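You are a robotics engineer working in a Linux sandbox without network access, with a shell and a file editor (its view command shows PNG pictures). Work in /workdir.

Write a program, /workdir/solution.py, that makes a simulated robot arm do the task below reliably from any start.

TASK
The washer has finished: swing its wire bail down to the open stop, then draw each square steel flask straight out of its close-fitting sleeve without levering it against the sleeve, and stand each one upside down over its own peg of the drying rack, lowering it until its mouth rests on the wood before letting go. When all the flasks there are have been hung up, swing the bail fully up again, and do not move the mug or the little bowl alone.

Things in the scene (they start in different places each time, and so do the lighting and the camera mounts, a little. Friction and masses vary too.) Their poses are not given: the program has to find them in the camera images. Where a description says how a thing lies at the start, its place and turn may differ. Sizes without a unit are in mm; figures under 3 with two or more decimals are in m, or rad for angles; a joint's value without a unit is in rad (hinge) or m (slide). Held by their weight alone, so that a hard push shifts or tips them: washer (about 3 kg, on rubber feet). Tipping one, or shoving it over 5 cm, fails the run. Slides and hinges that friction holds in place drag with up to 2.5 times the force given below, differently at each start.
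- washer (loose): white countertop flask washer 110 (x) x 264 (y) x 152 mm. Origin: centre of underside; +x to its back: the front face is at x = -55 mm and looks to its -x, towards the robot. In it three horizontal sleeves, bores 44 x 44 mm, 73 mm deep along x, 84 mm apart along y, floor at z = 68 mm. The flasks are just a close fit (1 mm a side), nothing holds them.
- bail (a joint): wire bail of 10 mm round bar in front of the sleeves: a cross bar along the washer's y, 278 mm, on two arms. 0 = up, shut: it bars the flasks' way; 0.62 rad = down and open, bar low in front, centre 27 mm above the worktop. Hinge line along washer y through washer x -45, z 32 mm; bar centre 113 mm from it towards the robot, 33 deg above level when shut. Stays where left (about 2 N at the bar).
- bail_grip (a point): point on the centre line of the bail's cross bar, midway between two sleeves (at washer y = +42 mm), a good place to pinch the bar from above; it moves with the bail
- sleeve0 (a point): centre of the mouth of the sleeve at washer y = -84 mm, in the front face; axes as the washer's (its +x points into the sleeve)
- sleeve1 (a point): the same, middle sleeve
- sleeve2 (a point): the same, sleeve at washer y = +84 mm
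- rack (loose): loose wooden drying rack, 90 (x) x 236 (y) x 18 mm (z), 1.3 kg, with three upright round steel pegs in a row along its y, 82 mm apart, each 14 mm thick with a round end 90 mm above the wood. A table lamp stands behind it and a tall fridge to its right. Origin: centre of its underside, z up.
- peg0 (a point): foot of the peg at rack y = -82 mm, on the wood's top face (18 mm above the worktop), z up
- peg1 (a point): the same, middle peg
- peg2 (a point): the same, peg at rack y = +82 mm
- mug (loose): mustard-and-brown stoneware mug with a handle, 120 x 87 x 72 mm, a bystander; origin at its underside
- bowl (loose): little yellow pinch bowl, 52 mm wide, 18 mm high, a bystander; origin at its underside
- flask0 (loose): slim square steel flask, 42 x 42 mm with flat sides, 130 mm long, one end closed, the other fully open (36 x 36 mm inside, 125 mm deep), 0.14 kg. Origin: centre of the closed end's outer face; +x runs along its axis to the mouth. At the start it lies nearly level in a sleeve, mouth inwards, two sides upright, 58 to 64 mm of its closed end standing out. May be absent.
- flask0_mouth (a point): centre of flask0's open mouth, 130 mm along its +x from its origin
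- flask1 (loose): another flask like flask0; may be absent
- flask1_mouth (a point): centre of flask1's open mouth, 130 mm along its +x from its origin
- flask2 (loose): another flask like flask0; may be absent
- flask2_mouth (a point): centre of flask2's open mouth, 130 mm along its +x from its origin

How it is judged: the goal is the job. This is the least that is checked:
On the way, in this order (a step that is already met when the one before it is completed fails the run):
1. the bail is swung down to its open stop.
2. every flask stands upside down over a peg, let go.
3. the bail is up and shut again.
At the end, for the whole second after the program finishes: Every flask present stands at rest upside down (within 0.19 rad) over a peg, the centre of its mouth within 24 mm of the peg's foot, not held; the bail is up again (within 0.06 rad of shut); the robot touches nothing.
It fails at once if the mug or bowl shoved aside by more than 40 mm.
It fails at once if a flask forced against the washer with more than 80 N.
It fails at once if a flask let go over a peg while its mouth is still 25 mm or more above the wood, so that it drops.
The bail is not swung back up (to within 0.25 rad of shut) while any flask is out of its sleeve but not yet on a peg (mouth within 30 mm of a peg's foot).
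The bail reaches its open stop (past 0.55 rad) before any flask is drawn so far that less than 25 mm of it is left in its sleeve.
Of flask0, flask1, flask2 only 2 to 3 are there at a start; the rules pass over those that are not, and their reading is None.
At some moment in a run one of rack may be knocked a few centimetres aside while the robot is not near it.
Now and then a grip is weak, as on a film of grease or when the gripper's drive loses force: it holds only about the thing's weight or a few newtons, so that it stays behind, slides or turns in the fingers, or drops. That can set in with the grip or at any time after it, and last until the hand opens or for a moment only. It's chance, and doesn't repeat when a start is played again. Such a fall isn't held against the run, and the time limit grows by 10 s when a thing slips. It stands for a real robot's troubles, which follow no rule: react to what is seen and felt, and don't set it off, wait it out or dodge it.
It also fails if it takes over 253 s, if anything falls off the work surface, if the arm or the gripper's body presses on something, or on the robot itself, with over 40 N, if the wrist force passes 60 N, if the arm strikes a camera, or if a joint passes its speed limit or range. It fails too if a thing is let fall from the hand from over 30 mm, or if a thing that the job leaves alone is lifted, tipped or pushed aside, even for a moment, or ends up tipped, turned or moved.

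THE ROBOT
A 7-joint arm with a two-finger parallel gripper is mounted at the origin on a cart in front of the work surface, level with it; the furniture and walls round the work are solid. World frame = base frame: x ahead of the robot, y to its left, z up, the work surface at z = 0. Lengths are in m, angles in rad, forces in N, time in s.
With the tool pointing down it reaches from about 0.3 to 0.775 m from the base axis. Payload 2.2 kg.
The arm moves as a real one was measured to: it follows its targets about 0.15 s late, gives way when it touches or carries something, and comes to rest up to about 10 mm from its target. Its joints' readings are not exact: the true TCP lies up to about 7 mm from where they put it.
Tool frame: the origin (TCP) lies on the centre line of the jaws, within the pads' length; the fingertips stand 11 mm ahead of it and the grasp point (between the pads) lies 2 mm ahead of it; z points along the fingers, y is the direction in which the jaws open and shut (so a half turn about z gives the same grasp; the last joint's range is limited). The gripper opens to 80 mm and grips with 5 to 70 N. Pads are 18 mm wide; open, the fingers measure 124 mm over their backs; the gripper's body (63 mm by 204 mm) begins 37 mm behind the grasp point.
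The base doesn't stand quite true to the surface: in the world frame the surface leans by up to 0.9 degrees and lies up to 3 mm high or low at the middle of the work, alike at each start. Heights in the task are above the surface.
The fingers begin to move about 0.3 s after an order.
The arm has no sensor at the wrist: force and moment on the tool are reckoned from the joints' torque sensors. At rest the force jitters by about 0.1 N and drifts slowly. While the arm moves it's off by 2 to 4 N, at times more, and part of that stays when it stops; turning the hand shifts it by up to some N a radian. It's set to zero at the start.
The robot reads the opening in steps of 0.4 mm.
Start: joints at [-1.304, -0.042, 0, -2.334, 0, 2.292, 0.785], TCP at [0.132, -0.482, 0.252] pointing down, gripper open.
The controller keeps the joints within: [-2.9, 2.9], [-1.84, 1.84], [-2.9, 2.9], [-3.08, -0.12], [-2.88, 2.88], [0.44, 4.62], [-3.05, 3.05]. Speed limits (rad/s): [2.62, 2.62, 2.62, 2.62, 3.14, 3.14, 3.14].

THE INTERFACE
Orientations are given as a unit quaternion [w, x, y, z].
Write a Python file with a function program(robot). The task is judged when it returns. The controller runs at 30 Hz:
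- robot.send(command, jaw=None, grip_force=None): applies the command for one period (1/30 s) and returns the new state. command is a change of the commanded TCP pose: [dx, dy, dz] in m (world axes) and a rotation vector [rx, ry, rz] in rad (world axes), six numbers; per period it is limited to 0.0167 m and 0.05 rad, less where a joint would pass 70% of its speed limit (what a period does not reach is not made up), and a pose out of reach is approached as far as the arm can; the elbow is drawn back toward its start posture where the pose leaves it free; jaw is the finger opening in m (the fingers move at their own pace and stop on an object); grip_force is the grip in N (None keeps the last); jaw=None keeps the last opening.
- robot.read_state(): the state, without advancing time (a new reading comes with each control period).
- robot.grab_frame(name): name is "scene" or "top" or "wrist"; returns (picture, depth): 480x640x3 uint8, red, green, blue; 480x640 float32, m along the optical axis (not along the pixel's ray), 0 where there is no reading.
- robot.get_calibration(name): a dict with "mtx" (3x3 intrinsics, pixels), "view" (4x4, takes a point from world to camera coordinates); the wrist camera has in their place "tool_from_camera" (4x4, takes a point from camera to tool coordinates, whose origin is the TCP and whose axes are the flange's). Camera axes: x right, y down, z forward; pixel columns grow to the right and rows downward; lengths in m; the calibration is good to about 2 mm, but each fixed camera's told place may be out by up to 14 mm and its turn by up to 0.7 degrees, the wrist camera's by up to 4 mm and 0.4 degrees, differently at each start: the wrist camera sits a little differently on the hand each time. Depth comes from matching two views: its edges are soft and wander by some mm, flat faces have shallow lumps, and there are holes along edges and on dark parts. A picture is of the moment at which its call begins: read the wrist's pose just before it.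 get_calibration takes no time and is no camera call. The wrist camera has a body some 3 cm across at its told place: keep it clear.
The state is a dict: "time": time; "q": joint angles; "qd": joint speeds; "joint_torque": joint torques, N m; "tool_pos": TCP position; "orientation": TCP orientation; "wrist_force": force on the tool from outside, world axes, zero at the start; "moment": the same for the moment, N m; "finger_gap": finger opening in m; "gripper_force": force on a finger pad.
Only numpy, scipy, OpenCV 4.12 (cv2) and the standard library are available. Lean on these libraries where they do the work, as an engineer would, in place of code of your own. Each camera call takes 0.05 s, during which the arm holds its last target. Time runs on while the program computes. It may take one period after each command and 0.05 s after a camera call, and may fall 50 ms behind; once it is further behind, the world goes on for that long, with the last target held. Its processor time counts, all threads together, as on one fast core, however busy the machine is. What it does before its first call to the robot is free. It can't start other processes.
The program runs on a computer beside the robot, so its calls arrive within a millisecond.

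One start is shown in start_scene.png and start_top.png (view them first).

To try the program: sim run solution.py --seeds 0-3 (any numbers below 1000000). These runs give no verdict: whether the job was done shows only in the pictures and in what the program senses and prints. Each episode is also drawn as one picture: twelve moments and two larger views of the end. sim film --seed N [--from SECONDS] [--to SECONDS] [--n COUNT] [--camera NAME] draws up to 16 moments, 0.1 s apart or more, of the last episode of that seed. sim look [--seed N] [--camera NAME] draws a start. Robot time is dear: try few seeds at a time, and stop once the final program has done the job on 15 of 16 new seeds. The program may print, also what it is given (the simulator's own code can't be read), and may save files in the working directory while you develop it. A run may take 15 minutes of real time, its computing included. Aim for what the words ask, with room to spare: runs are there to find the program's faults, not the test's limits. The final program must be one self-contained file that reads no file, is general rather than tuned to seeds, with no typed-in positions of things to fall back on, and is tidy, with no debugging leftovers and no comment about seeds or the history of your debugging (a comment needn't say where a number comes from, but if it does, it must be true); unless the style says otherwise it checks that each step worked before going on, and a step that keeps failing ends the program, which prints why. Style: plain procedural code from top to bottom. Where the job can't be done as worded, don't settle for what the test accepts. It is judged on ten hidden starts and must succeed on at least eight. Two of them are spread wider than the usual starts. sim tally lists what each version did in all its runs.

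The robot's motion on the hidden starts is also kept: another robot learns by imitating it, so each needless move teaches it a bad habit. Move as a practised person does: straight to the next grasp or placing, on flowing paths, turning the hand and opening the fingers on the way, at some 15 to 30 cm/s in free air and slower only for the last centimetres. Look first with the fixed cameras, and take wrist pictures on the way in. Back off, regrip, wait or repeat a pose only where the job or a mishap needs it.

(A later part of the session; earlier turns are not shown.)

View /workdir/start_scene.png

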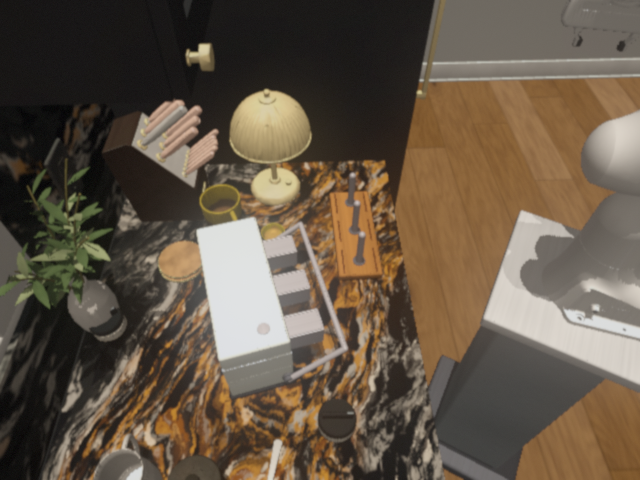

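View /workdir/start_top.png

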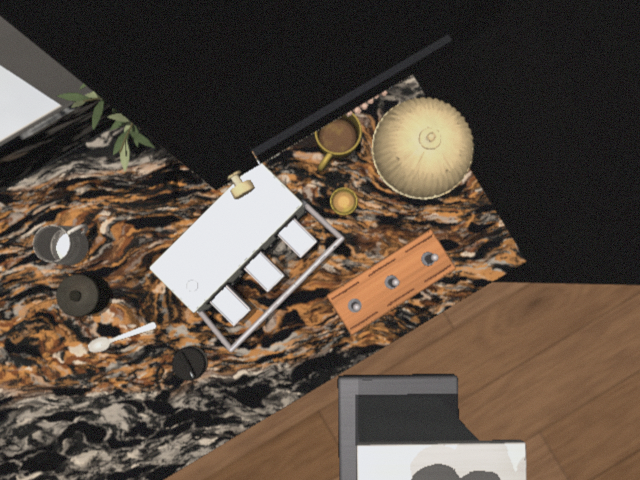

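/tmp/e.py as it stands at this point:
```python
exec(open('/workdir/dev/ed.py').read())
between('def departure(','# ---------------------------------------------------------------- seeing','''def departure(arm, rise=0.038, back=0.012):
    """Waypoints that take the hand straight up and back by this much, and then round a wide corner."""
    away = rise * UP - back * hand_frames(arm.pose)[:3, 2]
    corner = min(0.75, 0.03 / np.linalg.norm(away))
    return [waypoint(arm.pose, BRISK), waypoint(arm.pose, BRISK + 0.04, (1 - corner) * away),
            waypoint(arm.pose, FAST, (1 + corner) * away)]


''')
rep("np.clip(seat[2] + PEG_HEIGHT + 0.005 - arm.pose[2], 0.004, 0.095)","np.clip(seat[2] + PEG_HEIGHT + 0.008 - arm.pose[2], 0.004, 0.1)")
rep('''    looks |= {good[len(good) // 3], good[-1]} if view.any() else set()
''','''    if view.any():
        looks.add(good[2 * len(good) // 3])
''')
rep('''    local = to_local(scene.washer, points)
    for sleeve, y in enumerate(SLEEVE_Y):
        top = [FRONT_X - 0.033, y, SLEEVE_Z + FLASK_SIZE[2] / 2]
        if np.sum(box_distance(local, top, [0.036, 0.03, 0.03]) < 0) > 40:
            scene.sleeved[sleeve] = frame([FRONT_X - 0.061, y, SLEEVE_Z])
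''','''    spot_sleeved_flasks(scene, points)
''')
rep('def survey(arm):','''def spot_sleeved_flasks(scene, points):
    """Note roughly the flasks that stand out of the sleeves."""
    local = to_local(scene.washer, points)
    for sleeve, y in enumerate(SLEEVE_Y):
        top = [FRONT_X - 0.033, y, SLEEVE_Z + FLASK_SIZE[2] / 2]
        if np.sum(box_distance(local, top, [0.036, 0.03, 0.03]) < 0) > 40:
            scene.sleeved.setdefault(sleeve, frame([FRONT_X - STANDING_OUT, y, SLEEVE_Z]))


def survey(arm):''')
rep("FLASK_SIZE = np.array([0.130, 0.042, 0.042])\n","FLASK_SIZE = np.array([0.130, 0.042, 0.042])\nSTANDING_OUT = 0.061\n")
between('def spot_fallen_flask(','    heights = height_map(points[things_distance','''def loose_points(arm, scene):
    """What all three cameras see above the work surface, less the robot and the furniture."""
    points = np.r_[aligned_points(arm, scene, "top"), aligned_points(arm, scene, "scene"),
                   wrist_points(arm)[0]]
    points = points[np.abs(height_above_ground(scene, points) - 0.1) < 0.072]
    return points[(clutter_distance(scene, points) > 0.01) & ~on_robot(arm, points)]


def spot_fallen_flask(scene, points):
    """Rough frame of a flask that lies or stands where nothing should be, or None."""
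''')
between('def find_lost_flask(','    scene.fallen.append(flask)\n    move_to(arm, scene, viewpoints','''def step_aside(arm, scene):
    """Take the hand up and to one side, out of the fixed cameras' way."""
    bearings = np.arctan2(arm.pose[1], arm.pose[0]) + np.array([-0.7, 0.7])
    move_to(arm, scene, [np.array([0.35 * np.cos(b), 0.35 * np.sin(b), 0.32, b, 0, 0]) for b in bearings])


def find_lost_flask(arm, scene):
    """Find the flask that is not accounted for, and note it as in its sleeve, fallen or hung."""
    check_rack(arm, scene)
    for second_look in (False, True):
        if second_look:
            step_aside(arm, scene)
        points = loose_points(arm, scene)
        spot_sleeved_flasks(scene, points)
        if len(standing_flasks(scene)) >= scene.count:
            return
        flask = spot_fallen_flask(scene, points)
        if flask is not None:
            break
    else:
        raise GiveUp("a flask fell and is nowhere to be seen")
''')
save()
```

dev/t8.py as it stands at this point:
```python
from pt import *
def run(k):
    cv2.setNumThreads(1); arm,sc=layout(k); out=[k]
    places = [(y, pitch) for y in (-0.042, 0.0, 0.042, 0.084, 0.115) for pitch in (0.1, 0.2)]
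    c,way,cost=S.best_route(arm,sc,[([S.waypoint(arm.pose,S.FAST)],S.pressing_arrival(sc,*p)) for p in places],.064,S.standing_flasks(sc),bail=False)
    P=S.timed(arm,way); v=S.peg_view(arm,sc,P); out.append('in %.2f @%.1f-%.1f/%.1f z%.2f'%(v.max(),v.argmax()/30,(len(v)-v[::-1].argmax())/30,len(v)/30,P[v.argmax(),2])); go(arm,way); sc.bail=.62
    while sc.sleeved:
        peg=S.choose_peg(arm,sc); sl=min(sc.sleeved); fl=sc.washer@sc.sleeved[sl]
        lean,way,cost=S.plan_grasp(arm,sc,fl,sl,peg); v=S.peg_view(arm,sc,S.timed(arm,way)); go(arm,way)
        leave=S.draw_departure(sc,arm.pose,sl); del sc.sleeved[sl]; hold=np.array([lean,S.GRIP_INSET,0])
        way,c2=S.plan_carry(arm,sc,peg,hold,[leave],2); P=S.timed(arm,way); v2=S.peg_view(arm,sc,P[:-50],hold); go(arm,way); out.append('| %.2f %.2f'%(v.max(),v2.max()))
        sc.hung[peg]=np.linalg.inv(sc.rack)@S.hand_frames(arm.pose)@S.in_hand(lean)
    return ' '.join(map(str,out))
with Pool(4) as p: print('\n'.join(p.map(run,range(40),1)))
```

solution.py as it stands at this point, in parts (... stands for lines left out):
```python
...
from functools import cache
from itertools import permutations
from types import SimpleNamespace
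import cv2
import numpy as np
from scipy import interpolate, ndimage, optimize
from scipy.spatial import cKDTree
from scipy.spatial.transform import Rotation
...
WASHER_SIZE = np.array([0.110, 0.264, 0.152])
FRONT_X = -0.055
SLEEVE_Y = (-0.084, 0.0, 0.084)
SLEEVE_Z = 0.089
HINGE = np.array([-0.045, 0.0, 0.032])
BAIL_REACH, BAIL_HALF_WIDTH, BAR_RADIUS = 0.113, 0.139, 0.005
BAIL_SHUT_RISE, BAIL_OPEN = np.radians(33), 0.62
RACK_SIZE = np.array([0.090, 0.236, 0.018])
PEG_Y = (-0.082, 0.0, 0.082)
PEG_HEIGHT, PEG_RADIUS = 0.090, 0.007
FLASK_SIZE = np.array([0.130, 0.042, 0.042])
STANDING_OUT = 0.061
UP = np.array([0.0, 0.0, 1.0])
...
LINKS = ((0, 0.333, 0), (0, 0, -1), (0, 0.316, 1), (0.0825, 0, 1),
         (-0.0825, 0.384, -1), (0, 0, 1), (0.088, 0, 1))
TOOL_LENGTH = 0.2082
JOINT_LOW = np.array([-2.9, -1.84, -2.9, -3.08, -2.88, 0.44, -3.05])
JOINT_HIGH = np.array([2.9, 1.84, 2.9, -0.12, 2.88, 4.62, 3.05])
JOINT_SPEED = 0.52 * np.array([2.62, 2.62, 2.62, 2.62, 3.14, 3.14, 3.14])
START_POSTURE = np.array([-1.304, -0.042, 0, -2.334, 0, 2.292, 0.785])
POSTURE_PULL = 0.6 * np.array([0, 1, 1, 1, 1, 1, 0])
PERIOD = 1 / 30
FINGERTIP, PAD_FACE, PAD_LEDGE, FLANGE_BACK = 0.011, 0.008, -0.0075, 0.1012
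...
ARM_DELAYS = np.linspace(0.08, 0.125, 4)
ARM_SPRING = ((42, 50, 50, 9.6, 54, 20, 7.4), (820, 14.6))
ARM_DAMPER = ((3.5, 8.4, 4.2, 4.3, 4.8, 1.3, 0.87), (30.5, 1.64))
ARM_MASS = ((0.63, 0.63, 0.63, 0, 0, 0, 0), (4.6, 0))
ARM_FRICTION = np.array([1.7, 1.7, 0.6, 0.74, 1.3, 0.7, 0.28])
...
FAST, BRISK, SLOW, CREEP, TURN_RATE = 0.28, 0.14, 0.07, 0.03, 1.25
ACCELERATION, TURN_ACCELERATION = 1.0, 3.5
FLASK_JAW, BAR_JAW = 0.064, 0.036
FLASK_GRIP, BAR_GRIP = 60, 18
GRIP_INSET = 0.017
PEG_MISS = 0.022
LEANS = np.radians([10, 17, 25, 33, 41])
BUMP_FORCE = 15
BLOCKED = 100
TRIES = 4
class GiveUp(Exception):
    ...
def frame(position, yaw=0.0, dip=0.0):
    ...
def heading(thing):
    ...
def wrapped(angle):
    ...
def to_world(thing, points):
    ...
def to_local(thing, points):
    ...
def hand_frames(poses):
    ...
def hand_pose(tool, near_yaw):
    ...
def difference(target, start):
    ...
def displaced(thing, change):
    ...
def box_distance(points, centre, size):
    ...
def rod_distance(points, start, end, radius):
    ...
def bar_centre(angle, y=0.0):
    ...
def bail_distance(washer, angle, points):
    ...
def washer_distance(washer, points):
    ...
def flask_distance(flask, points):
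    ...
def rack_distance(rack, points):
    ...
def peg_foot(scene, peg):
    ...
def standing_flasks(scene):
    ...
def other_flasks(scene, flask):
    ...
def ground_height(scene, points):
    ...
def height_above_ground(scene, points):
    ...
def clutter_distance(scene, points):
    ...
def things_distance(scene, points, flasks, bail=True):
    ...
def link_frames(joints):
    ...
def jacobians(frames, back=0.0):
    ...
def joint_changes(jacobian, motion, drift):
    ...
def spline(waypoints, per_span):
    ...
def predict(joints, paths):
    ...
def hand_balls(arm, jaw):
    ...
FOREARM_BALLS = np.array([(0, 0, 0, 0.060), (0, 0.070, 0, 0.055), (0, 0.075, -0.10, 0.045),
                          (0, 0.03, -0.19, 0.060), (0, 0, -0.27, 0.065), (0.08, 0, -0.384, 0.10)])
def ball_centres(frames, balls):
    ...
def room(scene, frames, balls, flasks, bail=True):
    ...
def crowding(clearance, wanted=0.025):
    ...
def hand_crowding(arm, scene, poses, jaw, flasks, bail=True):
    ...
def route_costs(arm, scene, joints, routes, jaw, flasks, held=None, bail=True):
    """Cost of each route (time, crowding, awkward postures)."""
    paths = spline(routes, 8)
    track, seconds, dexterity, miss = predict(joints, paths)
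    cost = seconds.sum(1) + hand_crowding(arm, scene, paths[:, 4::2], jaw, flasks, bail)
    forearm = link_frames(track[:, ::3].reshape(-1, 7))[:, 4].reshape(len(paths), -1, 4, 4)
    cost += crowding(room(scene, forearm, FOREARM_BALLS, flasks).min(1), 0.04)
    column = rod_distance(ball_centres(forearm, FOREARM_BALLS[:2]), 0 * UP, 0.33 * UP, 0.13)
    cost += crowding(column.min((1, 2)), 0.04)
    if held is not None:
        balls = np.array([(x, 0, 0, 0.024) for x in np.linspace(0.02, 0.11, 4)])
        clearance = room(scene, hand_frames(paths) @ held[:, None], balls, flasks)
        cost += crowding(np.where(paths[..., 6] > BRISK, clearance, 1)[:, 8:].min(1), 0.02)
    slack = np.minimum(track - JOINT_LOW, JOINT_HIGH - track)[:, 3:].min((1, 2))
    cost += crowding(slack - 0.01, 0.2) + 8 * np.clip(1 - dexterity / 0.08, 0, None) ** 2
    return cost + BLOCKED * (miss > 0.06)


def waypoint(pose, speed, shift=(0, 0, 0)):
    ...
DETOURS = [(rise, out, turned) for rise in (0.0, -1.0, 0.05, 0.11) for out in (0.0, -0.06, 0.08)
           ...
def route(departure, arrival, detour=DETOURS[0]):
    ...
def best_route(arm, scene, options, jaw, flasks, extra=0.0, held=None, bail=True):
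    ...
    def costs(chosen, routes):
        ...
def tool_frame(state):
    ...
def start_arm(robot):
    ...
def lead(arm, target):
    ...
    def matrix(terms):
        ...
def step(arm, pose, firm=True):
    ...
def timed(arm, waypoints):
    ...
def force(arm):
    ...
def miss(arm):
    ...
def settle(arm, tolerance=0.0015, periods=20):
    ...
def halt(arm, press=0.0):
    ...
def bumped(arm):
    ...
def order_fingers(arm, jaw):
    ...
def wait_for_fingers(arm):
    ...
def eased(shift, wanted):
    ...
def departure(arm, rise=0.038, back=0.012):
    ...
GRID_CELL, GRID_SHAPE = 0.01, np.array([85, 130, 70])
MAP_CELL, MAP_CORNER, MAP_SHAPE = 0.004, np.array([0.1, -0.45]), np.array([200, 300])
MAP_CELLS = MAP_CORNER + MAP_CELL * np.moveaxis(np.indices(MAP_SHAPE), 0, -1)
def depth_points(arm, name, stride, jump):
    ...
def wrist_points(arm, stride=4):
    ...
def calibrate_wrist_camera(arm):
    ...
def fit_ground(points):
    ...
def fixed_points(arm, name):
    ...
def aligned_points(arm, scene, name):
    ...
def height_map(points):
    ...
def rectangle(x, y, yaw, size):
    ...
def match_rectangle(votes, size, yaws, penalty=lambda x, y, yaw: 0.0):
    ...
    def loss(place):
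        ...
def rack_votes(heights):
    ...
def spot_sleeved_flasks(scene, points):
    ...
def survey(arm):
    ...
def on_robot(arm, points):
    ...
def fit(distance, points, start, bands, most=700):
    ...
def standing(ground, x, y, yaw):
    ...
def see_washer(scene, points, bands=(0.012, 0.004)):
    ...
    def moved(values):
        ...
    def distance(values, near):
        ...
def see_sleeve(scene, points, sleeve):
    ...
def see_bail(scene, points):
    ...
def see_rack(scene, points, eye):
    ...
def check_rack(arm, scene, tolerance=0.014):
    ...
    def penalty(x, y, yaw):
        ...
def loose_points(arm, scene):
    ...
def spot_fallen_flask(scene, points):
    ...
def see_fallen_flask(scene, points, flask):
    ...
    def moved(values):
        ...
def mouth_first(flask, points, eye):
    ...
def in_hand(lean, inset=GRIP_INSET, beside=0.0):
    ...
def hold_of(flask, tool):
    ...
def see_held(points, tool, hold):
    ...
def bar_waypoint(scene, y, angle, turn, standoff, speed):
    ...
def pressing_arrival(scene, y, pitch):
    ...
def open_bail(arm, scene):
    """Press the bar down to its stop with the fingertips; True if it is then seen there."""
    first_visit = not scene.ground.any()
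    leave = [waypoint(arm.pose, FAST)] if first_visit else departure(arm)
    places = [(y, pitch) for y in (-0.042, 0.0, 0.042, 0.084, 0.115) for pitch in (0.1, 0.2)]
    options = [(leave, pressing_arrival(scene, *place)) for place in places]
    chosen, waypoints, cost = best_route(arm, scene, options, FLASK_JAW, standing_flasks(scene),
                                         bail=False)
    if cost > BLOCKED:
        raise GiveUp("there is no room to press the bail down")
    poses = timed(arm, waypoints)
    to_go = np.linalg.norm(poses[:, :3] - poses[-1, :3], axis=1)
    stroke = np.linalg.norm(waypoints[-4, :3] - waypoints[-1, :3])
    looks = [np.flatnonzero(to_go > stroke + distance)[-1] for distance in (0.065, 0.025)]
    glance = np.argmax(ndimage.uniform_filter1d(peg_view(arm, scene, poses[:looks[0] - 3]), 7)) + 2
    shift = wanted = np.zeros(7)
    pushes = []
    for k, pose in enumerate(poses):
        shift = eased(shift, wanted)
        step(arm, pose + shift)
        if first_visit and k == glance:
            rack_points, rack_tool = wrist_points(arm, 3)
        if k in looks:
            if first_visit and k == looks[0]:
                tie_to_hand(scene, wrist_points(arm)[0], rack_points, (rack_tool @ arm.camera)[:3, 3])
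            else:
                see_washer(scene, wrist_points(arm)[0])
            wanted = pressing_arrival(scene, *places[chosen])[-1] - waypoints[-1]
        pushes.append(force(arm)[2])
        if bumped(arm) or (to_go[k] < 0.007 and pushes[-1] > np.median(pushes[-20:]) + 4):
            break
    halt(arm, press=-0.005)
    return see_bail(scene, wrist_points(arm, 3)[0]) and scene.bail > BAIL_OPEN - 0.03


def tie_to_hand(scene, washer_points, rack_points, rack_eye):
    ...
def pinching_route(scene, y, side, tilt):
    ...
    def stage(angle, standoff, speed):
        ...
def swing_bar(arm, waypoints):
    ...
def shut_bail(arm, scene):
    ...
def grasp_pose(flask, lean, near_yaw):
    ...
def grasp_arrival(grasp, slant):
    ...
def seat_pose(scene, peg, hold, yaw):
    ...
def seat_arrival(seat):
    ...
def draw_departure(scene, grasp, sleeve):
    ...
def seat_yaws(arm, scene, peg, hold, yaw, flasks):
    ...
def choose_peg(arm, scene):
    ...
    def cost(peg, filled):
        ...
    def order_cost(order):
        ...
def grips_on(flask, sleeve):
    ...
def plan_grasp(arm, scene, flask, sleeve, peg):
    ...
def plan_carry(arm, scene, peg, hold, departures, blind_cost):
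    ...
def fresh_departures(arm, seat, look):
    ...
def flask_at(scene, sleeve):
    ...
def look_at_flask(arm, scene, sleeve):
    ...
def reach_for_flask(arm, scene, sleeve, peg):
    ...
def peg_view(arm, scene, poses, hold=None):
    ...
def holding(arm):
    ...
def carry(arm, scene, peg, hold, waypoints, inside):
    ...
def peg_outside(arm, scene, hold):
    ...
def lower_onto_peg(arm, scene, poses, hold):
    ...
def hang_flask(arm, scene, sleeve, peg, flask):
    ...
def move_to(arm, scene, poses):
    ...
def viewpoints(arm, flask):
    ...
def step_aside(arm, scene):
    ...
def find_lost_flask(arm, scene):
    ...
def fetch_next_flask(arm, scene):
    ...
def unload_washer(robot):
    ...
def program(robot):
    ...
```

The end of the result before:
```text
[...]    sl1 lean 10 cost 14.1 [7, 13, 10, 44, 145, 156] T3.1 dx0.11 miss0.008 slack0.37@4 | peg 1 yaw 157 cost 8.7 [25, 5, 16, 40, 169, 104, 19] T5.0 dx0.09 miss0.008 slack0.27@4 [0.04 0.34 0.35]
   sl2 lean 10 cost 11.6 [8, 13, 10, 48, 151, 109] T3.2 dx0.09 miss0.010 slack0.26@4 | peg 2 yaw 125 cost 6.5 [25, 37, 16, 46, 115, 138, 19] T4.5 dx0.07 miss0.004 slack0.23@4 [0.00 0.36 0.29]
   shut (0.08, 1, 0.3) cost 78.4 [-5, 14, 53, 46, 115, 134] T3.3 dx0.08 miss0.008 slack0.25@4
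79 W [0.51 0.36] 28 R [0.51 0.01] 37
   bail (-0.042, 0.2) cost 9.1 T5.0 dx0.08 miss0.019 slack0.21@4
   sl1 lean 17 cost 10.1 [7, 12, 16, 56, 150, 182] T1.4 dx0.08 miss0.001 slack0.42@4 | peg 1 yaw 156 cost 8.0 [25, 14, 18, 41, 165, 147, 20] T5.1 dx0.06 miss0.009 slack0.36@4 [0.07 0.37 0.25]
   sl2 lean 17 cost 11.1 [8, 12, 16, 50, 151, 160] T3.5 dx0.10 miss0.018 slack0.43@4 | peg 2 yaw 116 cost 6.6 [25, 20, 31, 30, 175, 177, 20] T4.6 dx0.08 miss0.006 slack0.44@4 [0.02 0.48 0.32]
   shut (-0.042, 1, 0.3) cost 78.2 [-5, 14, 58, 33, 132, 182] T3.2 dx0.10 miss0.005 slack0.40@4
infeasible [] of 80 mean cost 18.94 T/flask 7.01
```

```bash
cd /workdir && cat > /tmp/e.py <<'E'
exec(open('/workdir/dev/ed.py').read())
rep('''    """Cost of each route (time, crowding, awkward postures)."""''','''    """Cost of each route: its time, its awkward postures, and crowding past its straight first span."""''')
rep("paths[:, 4::2]","paths[:, 8::2]")
rep("[waypoint(arm.pose, FAST)] if first_visit","[waypoint(arm.pose, FAST)] * 3 if first_visit")
save()
E
python3 /tmp/e.py; sed -i 's/\[S.waypoint(arm.pose,S.FAST)\]/[S.waypoint(arm.pose,S.FAST)]*3/' dev/pt.py dev/t8.py; export OMP_NUM_THREADS=1; python3 dev/pt.py "range(80)" 17 | cut -c1-190 | tail -30; python3 dev/t8.py | cut -d' ' -f1-4 | tr '\n' ';'
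```

```text
19 W [0.47 0.32] 16 R [0.49 0.02] 13
   bail (-0.042, 0.1) cost 11.3 T5.1 dx0.07 miss0.004 slack0.18@4
   sl0 lean 10 cost 15.4 [7, 13, 11, 48, 121, 142] T1.4 dx0.07 miss0.001 slack0.29@4 | peg 0 yaw 144 cost 11.4 [25, 5, 18, 34, 149, 101, 15] T5.1 dx0.04 miss0.008 slack0.17@4 [0.09 0.41 0.27
   sl1 lean 10 cost 15.4 [7, 13, 11, 41, 149, 158] T3.4 dx0.10 miss0.011 slack0.42@4 | peg 1 yaw 168 cost 9.1 [21, 10, 18, 66, 166, 113, 15] T5.5 dx0.07 miss0.014 slack0.15@5 [0.03 0.32 0.28
   sl2 lean 25 cost 17.0 [8, 12, 25, 57, 163, 133] T4.3 dx0.08 miss0.026 slack0.16@5 | peg 2 yaw 176 cost 11.9 [18, 0, 45, 60, 180, 124, 20] T5.9 dx0.07 miss0.015 slack0.17@7 [0.00 0.29 0.27
   shut (0.08, 1, 0.3) cost 6.2 [-4, 4, 59, 55, 124, 134] T3.7 dx0.08 miss0.008 slack0.19@5
infeasible [] of 80 mean cost 8.50 T/flask 7.00
0 in 1.00 @2.6-3.2/5.6;1 in 0.58 @2.8-2.9/5.7;2 in 1.00 @2.6-2.7/5.6;3 in 1.00 @2.6-2.6/5.6;4 in 0.33 @2.9-3.1/5.5;5 in 0.83 @2.8-2.9/5.7;6 in 0.75 @2.7-2.8/5.4;7 in 0.75 @2.0-2.1/5.6;8 in 1.00 @2.4-2.6/5.8;9 in 0.92 @2.6-2.7/5.5;10 in 0.25 @2.2-2.3/5.5;11 in 1.00 @2.5-2.7/5.5;12 in 1.00 @2.5-2.9/5.8;13 in 1.00 @2.4-2.9/5.6;14 in 0.92 @2.9-2.9/5.4;15 in 1.00 @2.3-2.4/5.8;16 in 0.67 @2.5-2.6/5.3;17 in 0.50 @2.2-2.3/5.6;18 in 1.00 @2.3-2.6/5.6;19 in 0.33 @2.0-2.3/5.5;20 in 1.00 @2.4-3.0/5.6;21 in 1.00 @2.5-3.0/5.6;22 in 1.00 @2.3-2.7/5.6;23 in 1.00 @2.4-2.8/5.6;24 in 1.00 @2.5-3.1/5.7;25 in 0.67 @2.5-2.7/5.6;26 in 0.92 @2.6-2.6/5.4;27 in 1.00 @2.3-2.8/5.7;28 in 0.67 @2.1-2.9/5.6;29 in 1.00 @2.6-3.0/5.7;30 in 1.00 @2.3-2.5/5.6;31 in 0.92 @2.5-2.6/5.5;32 in 1.00 @2.3-2.9/5.7;33 in 0.50 @2.1-2.8/5.5;34 in 0.67 @2.8-2.8/5.7;35 in 0.67 @2.5-2.6/5.4;36 in 0.83 @2.4-2.5/5.4;37 in 1.00 @2.5-2.7/5.6;38 in 0.58 @2.6-2.7/5.5;39 in 0.75 @2.6-2.7/5.6;
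```

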